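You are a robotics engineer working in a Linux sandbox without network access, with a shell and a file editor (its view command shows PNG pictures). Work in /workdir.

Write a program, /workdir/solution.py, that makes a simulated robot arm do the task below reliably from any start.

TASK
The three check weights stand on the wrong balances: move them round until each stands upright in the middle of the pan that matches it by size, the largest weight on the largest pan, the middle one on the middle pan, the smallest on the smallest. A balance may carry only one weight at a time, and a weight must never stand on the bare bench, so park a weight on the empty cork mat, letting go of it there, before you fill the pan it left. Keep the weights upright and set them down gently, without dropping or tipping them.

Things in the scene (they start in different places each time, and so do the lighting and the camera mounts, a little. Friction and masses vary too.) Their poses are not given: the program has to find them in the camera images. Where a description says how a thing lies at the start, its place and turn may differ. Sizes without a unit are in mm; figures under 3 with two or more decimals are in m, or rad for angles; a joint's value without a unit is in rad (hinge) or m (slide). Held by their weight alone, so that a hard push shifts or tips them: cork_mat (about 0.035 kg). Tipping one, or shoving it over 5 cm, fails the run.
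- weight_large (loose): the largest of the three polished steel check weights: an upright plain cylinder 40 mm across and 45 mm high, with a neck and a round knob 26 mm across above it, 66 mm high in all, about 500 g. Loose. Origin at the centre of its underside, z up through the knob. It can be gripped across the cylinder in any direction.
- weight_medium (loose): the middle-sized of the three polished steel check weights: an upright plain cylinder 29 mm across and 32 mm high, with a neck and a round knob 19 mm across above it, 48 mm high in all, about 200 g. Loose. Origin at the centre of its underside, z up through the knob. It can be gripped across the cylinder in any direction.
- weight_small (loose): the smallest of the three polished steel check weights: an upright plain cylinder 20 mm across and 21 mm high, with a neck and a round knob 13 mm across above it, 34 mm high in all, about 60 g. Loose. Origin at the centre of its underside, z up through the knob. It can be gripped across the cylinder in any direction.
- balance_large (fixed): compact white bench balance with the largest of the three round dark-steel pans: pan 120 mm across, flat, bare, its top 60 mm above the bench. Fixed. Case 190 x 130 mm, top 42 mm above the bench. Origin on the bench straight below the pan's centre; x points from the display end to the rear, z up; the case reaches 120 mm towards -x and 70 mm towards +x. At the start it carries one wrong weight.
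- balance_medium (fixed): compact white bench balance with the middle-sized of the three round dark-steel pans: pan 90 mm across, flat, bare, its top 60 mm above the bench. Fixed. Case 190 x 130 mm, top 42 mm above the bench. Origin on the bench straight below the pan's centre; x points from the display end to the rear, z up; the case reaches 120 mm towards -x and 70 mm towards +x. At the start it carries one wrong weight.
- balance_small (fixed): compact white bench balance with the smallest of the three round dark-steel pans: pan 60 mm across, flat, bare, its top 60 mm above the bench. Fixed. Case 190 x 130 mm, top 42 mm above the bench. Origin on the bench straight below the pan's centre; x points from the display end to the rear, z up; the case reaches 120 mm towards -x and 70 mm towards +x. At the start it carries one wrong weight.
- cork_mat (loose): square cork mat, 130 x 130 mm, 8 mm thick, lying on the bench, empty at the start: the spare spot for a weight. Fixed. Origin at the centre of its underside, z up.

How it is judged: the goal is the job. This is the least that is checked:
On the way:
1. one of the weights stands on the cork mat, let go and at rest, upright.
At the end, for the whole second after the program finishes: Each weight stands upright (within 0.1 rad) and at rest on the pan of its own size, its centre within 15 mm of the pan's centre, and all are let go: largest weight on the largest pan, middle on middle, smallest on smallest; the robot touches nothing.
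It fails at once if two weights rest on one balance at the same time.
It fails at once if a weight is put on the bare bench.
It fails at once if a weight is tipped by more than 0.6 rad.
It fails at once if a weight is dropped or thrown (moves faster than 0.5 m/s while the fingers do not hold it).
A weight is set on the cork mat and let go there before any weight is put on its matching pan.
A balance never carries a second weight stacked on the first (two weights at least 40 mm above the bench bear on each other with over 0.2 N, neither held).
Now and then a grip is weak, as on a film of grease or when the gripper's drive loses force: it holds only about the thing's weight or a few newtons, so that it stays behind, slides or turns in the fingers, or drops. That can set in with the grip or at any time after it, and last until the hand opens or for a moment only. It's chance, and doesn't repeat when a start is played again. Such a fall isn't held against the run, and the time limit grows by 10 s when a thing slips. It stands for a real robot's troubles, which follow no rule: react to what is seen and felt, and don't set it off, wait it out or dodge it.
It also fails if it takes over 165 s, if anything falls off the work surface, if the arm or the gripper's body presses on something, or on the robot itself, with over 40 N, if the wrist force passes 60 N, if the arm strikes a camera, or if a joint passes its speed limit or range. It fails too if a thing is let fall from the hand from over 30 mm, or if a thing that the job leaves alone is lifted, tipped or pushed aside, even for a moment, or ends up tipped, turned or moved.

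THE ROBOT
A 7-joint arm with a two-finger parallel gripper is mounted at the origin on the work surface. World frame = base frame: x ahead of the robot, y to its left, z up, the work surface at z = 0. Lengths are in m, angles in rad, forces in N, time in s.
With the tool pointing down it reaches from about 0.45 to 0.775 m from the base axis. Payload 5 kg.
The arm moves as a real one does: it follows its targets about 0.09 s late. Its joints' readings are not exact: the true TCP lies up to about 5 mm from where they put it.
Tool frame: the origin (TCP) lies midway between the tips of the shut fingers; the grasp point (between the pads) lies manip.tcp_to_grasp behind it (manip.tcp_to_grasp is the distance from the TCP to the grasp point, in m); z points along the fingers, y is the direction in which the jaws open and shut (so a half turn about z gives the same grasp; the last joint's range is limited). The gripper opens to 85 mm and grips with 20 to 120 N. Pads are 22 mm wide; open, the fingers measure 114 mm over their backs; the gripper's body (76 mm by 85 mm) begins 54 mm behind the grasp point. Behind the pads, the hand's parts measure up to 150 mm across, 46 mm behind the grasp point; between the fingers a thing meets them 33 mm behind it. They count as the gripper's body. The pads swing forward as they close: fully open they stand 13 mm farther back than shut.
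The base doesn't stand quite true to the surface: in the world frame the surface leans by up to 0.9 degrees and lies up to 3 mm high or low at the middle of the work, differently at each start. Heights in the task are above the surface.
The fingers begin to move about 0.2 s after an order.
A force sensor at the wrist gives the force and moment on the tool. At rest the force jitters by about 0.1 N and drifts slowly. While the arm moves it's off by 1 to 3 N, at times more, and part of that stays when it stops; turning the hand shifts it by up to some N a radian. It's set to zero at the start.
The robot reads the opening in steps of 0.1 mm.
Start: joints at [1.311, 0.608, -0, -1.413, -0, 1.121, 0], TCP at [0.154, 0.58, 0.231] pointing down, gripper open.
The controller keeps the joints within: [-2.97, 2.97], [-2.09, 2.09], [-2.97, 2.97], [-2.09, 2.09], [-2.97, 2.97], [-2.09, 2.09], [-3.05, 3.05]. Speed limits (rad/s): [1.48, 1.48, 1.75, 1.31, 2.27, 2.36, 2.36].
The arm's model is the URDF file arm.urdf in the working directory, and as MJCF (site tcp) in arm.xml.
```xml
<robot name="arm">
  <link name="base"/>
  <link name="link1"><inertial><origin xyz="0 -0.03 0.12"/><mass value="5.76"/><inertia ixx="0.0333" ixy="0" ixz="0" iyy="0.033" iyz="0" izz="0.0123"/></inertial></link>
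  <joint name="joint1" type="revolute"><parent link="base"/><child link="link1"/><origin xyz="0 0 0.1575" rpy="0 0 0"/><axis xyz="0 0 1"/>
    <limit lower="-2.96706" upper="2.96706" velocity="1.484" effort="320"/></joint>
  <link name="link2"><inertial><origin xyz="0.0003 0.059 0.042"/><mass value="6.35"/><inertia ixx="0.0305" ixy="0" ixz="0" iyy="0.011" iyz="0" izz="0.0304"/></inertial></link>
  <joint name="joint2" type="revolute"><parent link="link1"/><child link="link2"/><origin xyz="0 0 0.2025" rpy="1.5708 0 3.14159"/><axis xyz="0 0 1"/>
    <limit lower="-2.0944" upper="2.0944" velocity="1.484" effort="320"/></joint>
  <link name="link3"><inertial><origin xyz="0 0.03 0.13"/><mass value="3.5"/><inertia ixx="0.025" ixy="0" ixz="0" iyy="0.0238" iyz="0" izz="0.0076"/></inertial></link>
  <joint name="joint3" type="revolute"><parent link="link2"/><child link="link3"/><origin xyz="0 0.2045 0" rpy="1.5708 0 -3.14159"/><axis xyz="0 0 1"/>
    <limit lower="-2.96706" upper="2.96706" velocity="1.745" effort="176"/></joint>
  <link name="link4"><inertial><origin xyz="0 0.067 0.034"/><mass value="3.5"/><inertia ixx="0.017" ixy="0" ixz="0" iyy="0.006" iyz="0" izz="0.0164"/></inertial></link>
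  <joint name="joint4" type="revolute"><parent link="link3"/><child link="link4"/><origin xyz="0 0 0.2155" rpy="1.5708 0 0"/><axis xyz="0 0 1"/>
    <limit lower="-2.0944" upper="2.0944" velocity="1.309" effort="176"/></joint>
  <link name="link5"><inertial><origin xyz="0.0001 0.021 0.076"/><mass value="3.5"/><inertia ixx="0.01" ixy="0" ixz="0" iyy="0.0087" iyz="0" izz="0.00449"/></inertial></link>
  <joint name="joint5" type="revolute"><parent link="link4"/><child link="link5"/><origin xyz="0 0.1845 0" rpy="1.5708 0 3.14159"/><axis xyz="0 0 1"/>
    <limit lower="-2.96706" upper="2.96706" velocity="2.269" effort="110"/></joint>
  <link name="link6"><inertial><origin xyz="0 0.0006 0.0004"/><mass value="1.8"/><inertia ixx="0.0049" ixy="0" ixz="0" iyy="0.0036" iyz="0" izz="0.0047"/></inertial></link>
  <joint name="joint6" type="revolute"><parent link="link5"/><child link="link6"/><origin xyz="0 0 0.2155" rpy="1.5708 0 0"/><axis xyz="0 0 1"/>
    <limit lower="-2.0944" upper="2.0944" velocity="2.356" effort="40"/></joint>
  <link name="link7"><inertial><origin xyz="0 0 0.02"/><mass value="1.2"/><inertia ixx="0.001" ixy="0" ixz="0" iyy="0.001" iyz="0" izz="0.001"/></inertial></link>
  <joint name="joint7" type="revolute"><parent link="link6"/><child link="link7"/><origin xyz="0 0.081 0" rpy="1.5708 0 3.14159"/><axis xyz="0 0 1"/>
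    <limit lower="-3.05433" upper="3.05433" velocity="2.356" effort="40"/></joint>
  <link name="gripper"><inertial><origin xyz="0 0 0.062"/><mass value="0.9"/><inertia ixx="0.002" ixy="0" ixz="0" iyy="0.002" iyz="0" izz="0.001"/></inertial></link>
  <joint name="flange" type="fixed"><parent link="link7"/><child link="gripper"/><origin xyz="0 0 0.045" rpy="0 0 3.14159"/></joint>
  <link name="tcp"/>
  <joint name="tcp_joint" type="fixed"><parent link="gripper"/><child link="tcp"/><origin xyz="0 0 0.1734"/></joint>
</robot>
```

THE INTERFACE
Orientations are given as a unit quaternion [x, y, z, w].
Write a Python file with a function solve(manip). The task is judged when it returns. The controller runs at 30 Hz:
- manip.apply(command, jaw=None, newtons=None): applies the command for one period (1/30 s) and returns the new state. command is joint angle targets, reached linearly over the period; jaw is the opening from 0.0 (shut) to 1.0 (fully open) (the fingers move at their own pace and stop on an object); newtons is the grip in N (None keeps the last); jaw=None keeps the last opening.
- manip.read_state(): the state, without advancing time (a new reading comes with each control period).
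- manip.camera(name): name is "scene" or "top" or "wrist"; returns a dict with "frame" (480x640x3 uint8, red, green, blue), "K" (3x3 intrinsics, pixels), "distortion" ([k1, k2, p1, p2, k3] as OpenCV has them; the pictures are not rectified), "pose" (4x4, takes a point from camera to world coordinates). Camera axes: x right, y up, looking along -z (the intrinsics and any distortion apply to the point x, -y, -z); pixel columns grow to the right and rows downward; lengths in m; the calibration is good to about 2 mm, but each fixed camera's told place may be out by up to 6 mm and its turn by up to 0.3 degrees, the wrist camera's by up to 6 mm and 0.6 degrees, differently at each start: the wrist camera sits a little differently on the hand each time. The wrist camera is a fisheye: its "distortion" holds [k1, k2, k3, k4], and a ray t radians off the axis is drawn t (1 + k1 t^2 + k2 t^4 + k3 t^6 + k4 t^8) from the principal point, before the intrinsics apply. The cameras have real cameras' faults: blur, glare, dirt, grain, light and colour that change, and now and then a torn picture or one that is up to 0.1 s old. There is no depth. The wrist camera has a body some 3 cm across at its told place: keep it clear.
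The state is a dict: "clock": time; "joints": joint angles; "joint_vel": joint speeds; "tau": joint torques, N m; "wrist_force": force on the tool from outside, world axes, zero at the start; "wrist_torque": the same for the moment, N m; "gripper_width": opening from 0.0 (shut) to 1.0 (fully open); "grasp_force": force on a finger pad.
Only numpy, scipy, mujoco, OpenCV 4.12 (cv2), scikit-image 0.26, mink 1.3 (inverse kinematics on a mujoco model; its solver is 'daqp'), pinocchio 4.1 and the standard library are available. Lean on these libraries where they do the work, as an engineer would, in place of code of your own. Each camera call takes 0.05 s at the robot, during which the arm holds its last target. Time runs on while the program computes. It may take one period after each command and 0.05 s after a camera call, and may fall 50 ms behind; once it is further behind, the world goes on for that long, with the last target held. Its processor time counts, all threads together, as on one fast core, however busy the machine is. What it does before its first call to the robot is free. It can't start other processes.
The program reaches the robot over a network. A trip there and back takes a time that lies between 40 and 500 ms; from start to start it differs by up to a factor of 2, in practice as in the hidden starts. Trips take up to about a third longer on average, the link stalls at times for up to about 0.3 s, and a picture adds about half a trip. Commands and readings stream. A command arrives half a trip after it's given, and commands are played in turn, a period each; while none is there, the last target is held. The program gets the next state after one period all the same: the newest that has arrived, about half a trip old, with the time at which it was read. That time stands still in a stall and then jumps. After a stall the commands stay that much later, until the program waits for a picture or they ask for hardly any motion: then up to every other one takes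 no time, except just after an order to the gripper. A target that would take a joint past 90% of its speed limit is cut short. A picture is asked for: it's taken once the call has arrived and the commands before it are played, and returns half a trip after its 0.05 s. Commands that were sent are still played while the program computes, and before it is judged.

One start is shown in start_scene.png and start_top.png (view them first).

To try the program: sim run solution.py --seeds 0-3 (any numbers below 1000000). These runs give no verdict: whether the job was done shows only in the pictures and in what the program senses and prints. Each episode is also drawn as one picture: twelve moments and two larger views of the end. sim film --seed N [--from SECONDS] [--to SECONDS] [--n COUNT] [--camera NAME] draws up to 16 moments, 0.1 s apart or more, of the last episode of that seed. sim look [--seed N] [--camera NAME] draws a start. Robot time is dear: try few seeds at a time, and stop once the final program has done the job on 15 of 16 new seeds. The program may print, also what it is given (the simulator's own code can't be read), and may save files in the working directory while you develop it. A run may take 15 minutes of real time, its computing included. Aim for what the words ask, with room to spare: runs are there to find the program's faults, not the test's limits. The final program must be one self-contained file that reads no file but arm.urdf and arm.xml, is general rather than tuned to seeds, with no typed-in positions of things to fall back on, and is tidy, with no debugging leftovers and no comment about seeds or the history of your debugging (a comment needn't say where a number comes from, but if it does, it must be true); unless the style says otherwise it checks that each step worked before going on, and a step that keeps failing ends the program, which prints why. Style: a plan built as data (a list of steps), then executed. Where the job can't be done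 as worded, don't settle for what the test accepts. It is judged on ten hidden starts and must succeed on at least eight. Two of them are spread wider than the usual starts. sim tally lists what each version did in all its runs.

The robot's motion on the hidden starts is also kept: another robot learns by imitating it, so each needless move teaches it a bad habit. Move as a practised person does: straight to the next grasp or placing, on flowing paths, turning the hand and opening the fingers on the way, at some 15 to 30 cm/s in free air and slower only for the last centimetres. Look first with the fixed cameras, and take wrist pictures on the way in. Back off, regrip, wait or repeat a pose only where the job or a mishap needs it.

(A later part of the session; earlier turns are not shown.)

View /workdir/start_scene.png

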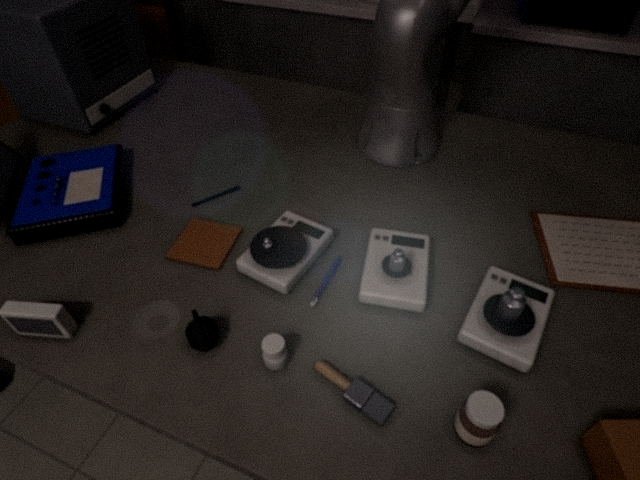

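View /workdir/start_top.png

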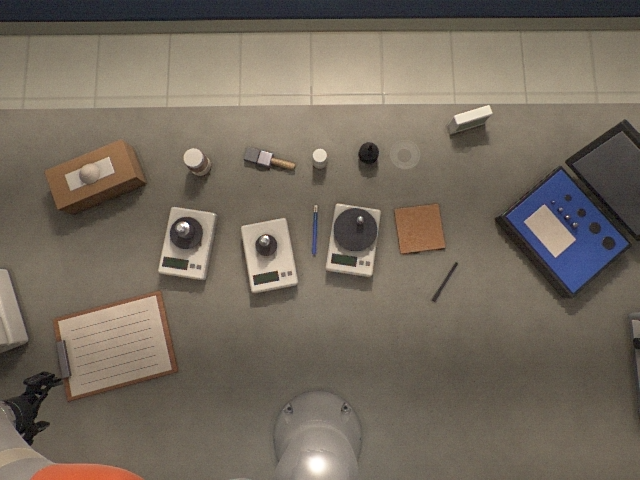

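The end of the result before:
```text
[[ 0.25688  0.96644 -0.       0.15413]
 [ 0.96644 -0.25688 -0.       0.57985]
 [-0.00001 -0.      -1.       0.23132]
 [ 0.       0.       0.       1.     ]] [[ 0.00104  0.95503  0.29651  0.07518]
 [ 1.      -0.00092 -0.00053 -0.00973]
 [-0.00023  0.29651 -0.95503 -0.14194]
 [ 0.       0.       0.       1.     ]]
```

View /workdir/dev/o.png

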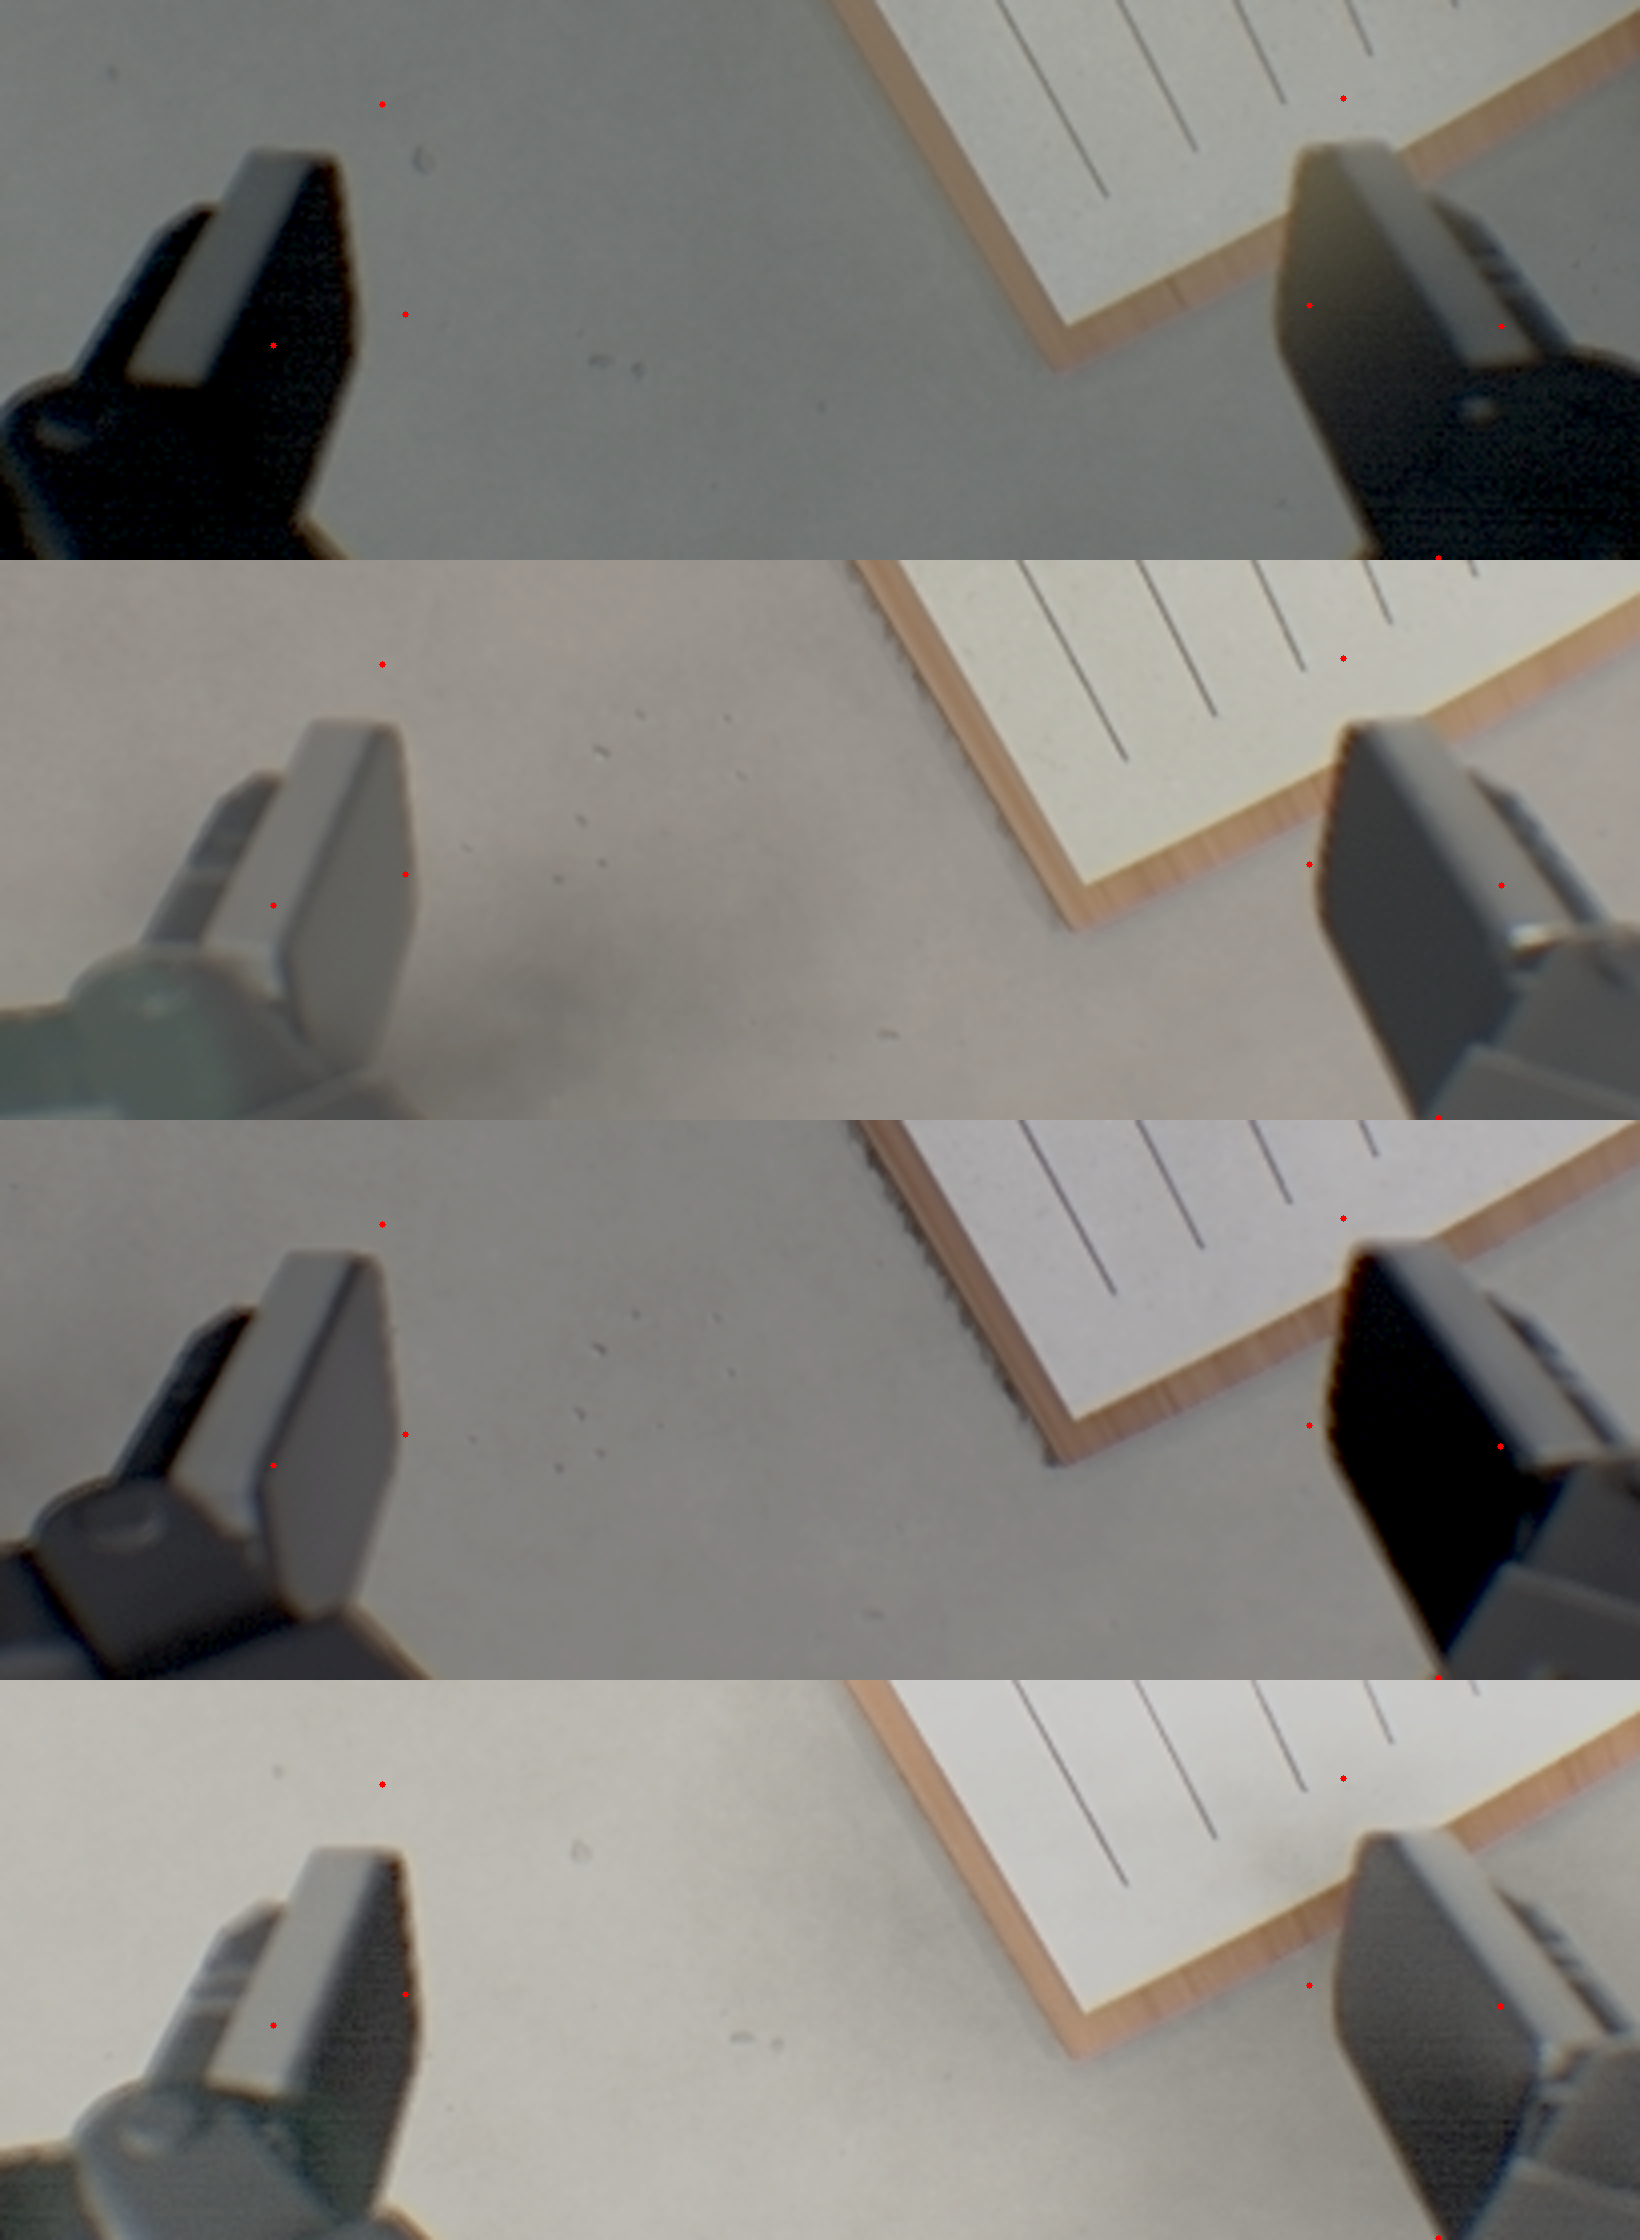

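```bash
cd /workdir; for s in $(seq 0 59); do for c in wrist; do f=$(sim look --seed $s --camera $c | awk '{print $2}'); mv $f dev/looks/${c}_$s.png; done; done
for s in $(seq 40 99); do for c in top; do f=$(sim look --seed $s --camera $c | awk '{print $2}'); mv $f dev/looks/${c}_$s.png; done; done
python3 - <<'E'
import cv2,numpy as np
ims=[cv2.imread(f'dev/looks/wrist_{s}.png')[280:400,140:540] for s in range(60)]
cv2.imwrite('dev/o.png',np.vstack([np.hstack(ims[i*5:i*5+5]) for i in range(12)]))
E
```

View /workdir/dev/o.png

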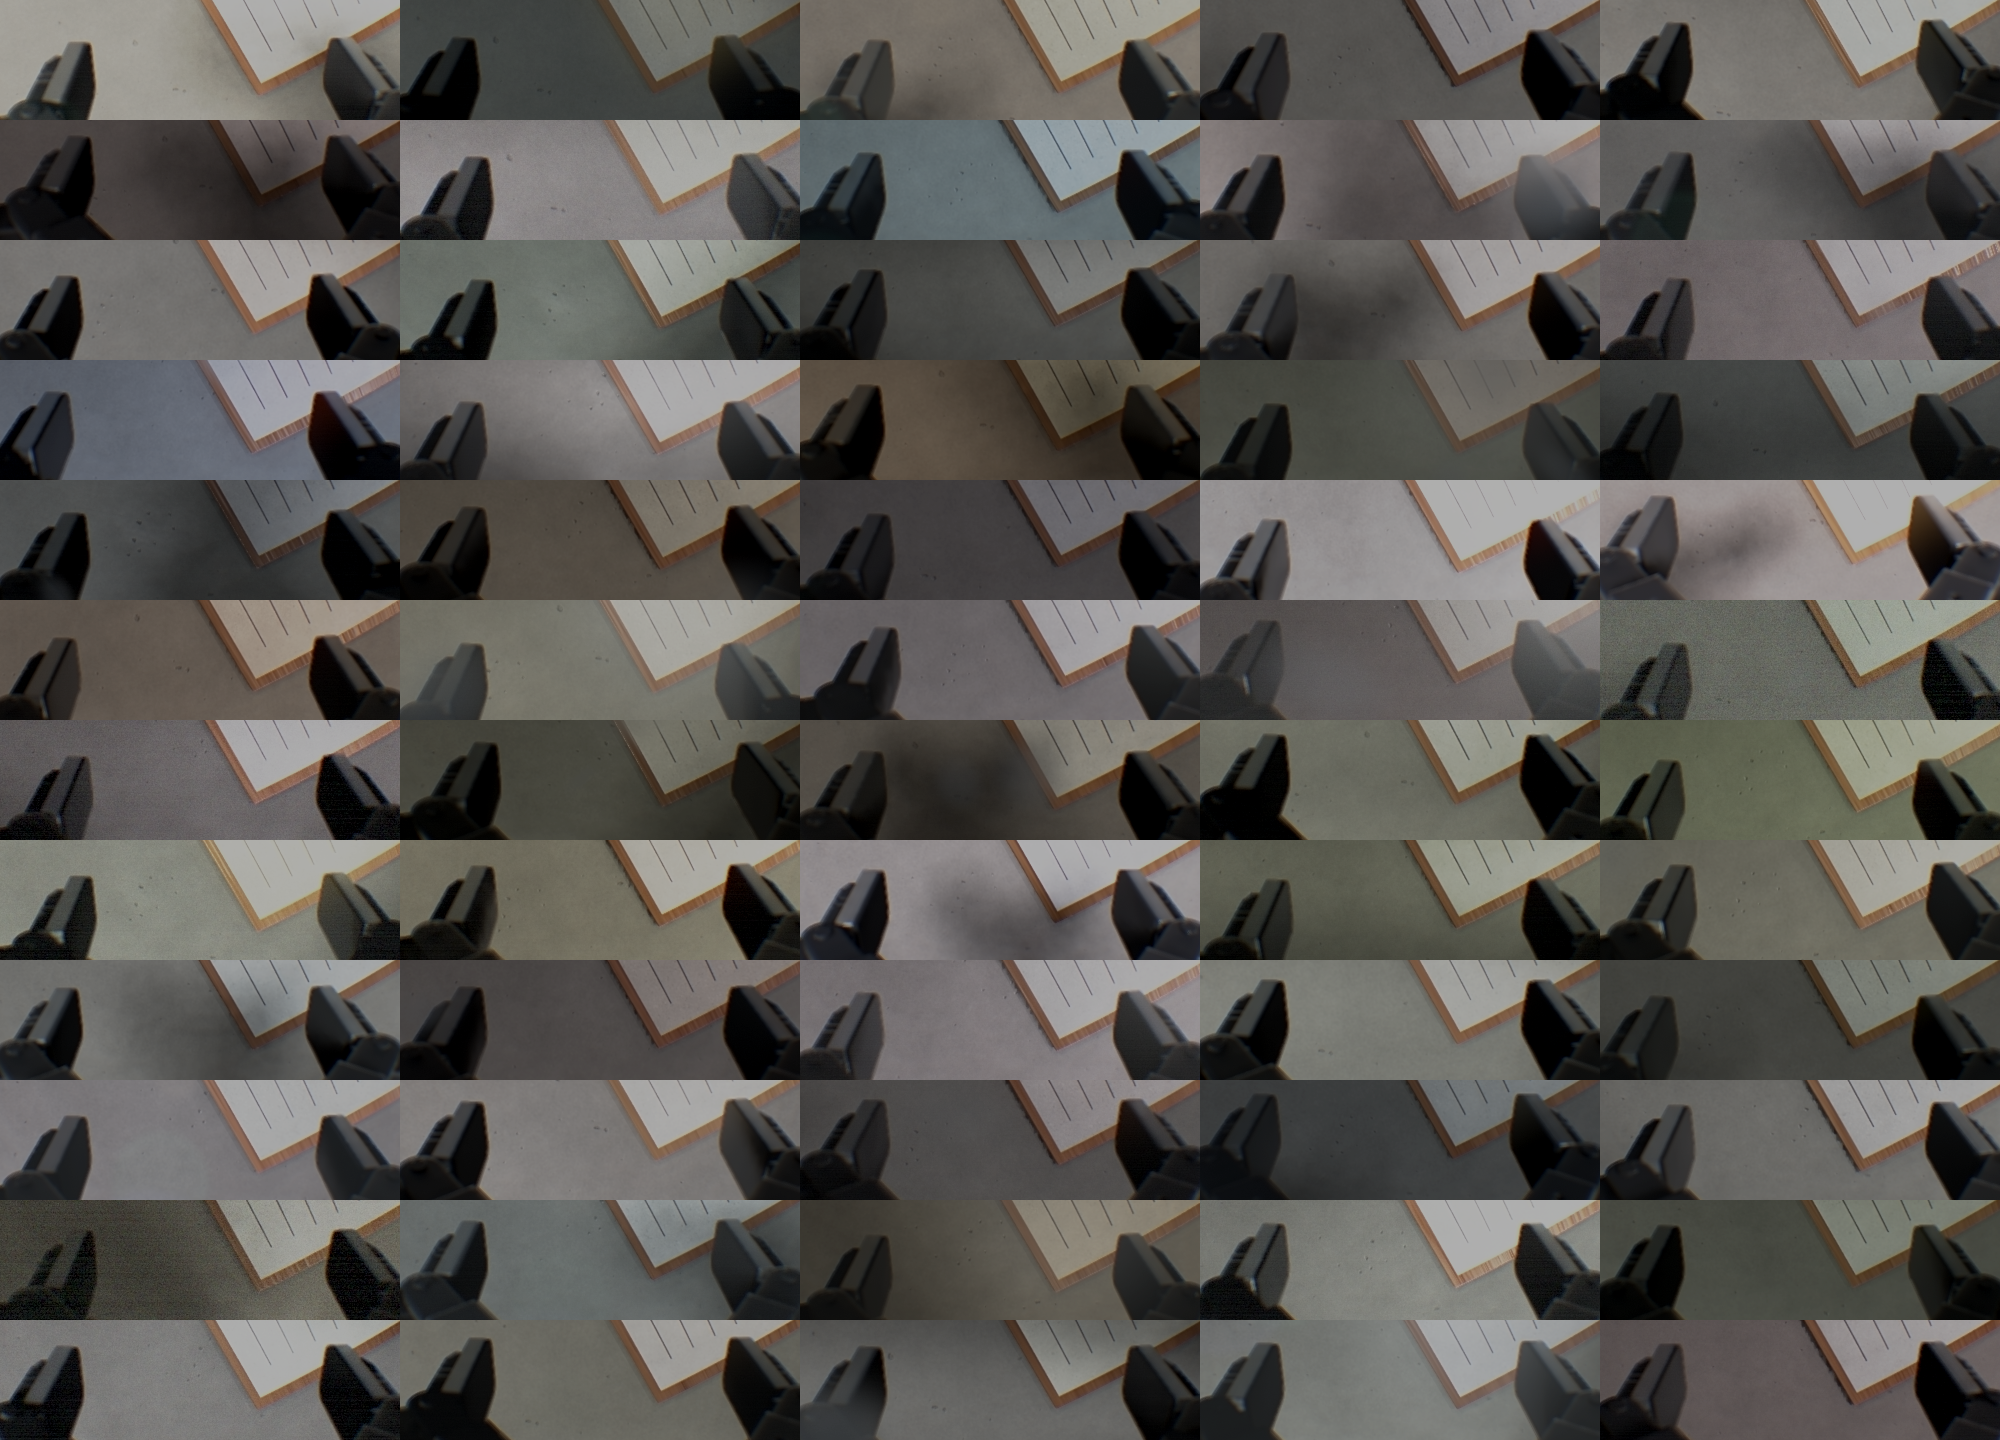

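```bash
cd /workdir; cat > dev/t2.py <<'E'
import pickle,glob,cv2,numpy as np
ims=[]
for f in sorted(glob.glob('dev/data/cap*')):
    o=pickle.load(open(f,'rb')); c=o['top'][0]
    X,Y=np.meshgrid(np.arange(.80,.35,-.001),np.arange(.5,-.5,-.001),indexing='ij')
    P=np.stack([X,Y,X*0+.042],-1).reshape(-1,3)
    p=(P-c['pose'][:3,3])@c['pose'][:3,:3]*[1,-1,-1]
    uv=cv2.projectPoints(p,np.zeros(3),np.zeros(3),c['K'],np.array(c['distortion']))[0].reshape(*X.shape,2).astype(np.float32)
    ims.append(cv2.remap(c['frame'][...,::-1],uv,None,cv2.INTER_CUBIC))
cv2.imwrite('dev/o.png',np.vstack([np.hstack(ims[:2]),np.hstack(ims[2:])]))
E
python3 dev/t2.py
```

View /workdir/dev/o.png

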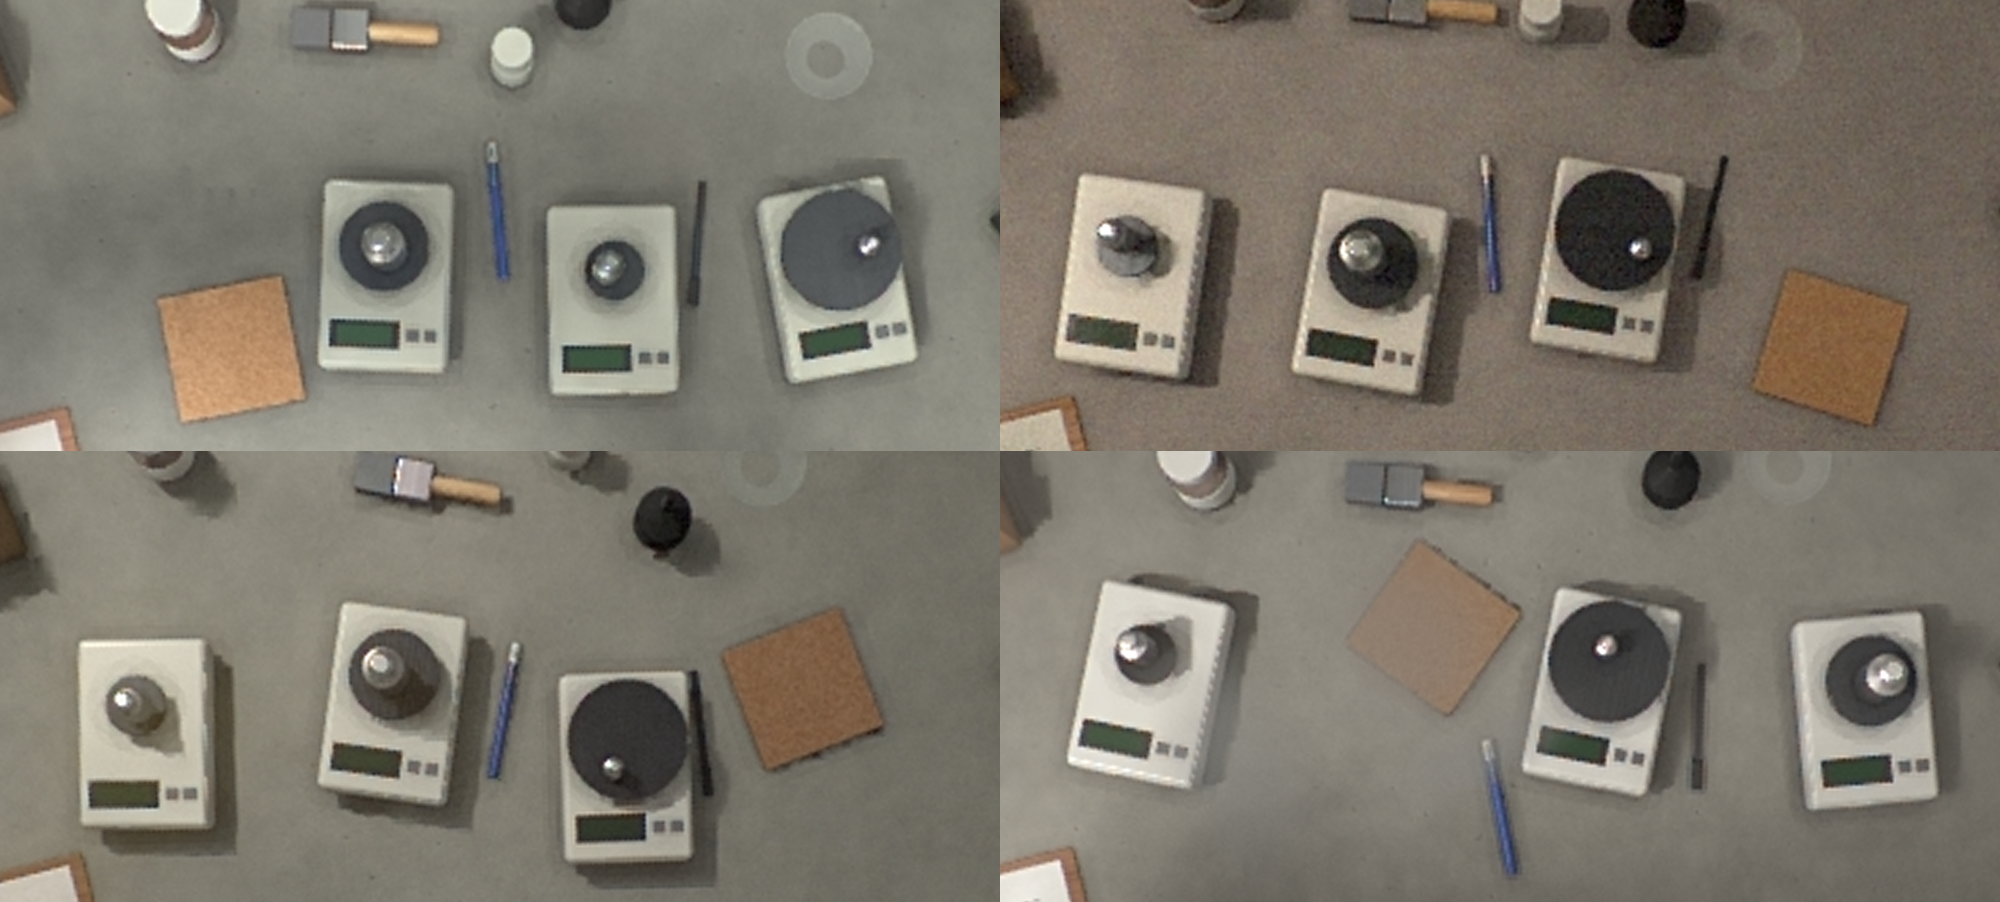

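```bash
cd /workdir; cat > dev/lay.py <<'E'
import itertools, cv2, numpy as np
SIZES=("large","medium","small")
PAN_RADIUS={"large":.060,"medium":.045,"small":.030}
PAN_TOP=.060; CASE_TOP=.042; MAT_TOP=.008; MAT_SIDE=.130
class Picture:
    def __init__(self, shot, fisheye=False, pose=None):
        self.rgb=shot["frame"].astype(np.float32); self.K=np.asarray(shot["K"],float); self.k=np.asarray(shot["distortion"],float)
        self.pose=np.asarray(shot["pose"] if pose is None else pose); self.fisheye=fisheye
    def project(self, points):
        p=(points-self.pose[:3,3])@self.pose[:3,:3]
        x,y=p[...,0]/-p[...,2],p[...,1]/p[...,2]
        r2=x*x+y*y
        if self.fisheye:
            r=np.sqrt(r2)+1e-12; t=np.arctan(r)
            s=t*np.polyval([*self.k[::-1],1],t*t)/r
            x,y=x*s,y*s
        else:
            k1,k2,p1,p2,k3=self.k
            s=np.polyval([k3,k2,k1,1],r2)
            x,y=x*s+2*p1*x*y+p2*(r2+2*x*x),y*s+p1*(r2+2*y*y)+2*p2*x*y
        return np.stack([self.K[0,0]*x+self.K[0,2],self.K[1,1]*y+self.K[1,2]],-1)
    def plan_view(self,image,xs,ys,z):
        X,Y=np.meshgrid(xs,ys,indexing="ij")
        uv=self.project(np.stack([X,Y,np.full_like(X,z)],-1)).astype(np.float32)
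        return cv2.remap(image,uv,None,cv2.INTER_LINEAR,borderMode=cv2.BORDER_REPLICATE)
CELL=.005
XS=np.arange(.15,.92,CELL); YS=np.arange(-.75,.75,CELL)
def stencil(shade,half,yaw):
    g=np.arange(-half,half+1)*CELL
    X,Y=np.meshgrid(g,g,indexing="ij")
    c,s=np.cos(yaw),np.sin(yaw)
    return shade(c*X+s*Y,c*Y-s*X).astype(np.float32)
def soft(d): return np.clip(.5-d/CELL/1.5,0,1)
def box(x,y,x0,x1,y0,y1): return soft(np.maximum(np.maximum(x0-x,x-x1),np.maximum(y0-y,y-y1)))
def balance_shade(r):
    def f(x,y):
        x=x-.025
        return .5*box(x,y,-.12,.07,-.065,.065)-.9*soft(np.hypot(x,y)-r)*(1-.5*soft(np.hypot(x,y)-.012))-.9*box(x,y,-.101,-.072,-.015,.055)-.35*box(x,y,-.094,-.080,-.053,-.021)
    return f
def best_match(view,stencils,half):
    pad=cv2.copyMakeBorder(view,half,half,half,half,cv2.BORDER_REPLICATE)
    sc=np.stack([cv2.matchTemplate(pad,t,cv2.TM_CCOEFF_NORMED) for t in stencils])
    return sc.max(0),sc.argmax(0)
YAWS=np.radians(np.arange(-180,180,10))
BAL={s:[stencil(balance_shade(PAN_RADIUS[s]),22,a) for a in YAWS] for s in SIZES}
MY=np.radians(np.arange(0,90,7.5))
MAT=[stencil(lambda x,y:box(x,y,-.065,.065,-.065,.065),20,a) for a in MY]
def layout(pic):
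    rgb=cv2.GaussianBlur(pic.rgb,(0,0),.8)
    view=pic.plan_view(rgb.mean(2),XS,YS,.05)
    maps={s:best_match(view,BAL[s],22) for s in SIZES}
    tot=np.max([maps[s][0] for s in SIZES],0)
    cands=[]
    for _ in range(4):
        i,j=np.unravel_index(tot.argmax(),tot.shape)
        row={}
        for s in SIZES:
            w=maps[s][0][max(i-3,0):i+4,max(j-3,0):j+4]; a,b=np.unravel_index(w.argmax(),w.shape); a+=max(i-3,0);b+=max(j-3,0)
            yaw=YAWS[maps[s][1][a,b]]
            row[s]=(w.max(),np.array([XS[a]+.025*np.cos(yaw),YS[b]+.025*np.sin(yaw)]),yaw)
        cands.append(row); cv2.circle(tot,(int(j),int(i)),24,-1,-1)
    perms=sorted(((sum(cands[k][s][0] for k,s in zip(p,SIZES)),p) for p in itertools.permutations(range(4),3)),reverse=True)
    out={s:cands[k][s] for k,s in zip(perms[0][1],SIZES)}
    v=pic.plan_view(rgb,XS,YS,MAT_TOP)
    warm=(v[...,0]-v[...,2])/(v.sum(2)+30)
    sc,an=best_match(warm,MAT,20)
    i,j=np.unravel_index(sc.argmax(),sc.shape)
    out['mat']=(sc.max(),np.array([XS[i],YS[j]]),MY[an[i,j]])
    cv2.circle(sc,(int(j),int(i)),24,-1,-1)
    return out,perms[0][0]-perms[1][0],max(v[0] for v in cands[3].values()),sc.max()
if __name__=='__main__':
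    import pickle,glob,time
    cv2.setNumThreads(1)
    c=pickle.load(open(sorted(glob.glob('dev/data/cap*'))[0],'rb'))['top'][0]
    ims=[];R=[]
    for s in range(100):
        c['frame']=cv2.imread(f'dev/looks/top_{s}.png')[...,::-1]
        pic=Picture(c); t=time.process_time(); o,mg,b4,m2=layout(pic); t=time.process_time()-t
        R.append([o[k][0] for k in o]+[mg,b4,m2,t])
        im=c['frame'][...,::-1].copy()
        for k in o:
            a=np.linspace(0,6.3,30); r=PAN_RADIUS.get(k,.065)
            P=np.c_[o[k][1][0]+r*np.cos(a),o[k][1][1]+r*np.sin(a),a*0+(.06 if k!='mat' else .008)]
            cv2.polylines(im,[pic.project(P).round().astype(np.int32)],True,(0,0,255))
        ims.append(im[150:330,120:520])
    R=np.array(R);np.set_printoptions(precision=2,suppress=True);print(R.min(0),R.mean(0),R.max(0),R.argmin(0))
    cv2.imwrite('dev/o.png',np.vstack([np.hstack(ims[50+i*5:50+i*5+5]) for i in range(10)]))
E
python3 dev/lay.py
```

View /workdir/dev/o.png

```text
[0.47 0.62 0.69 0.92 0.01 0.44 0.49 0.13] [0.74 0.73 0.8  0.98 0.24 0.49 0.56 0.14] [0.85 0.84 0.86 0.99 0.37 0.57 0.69 0.15] [24 39 87 11 48 46 84 95]
```

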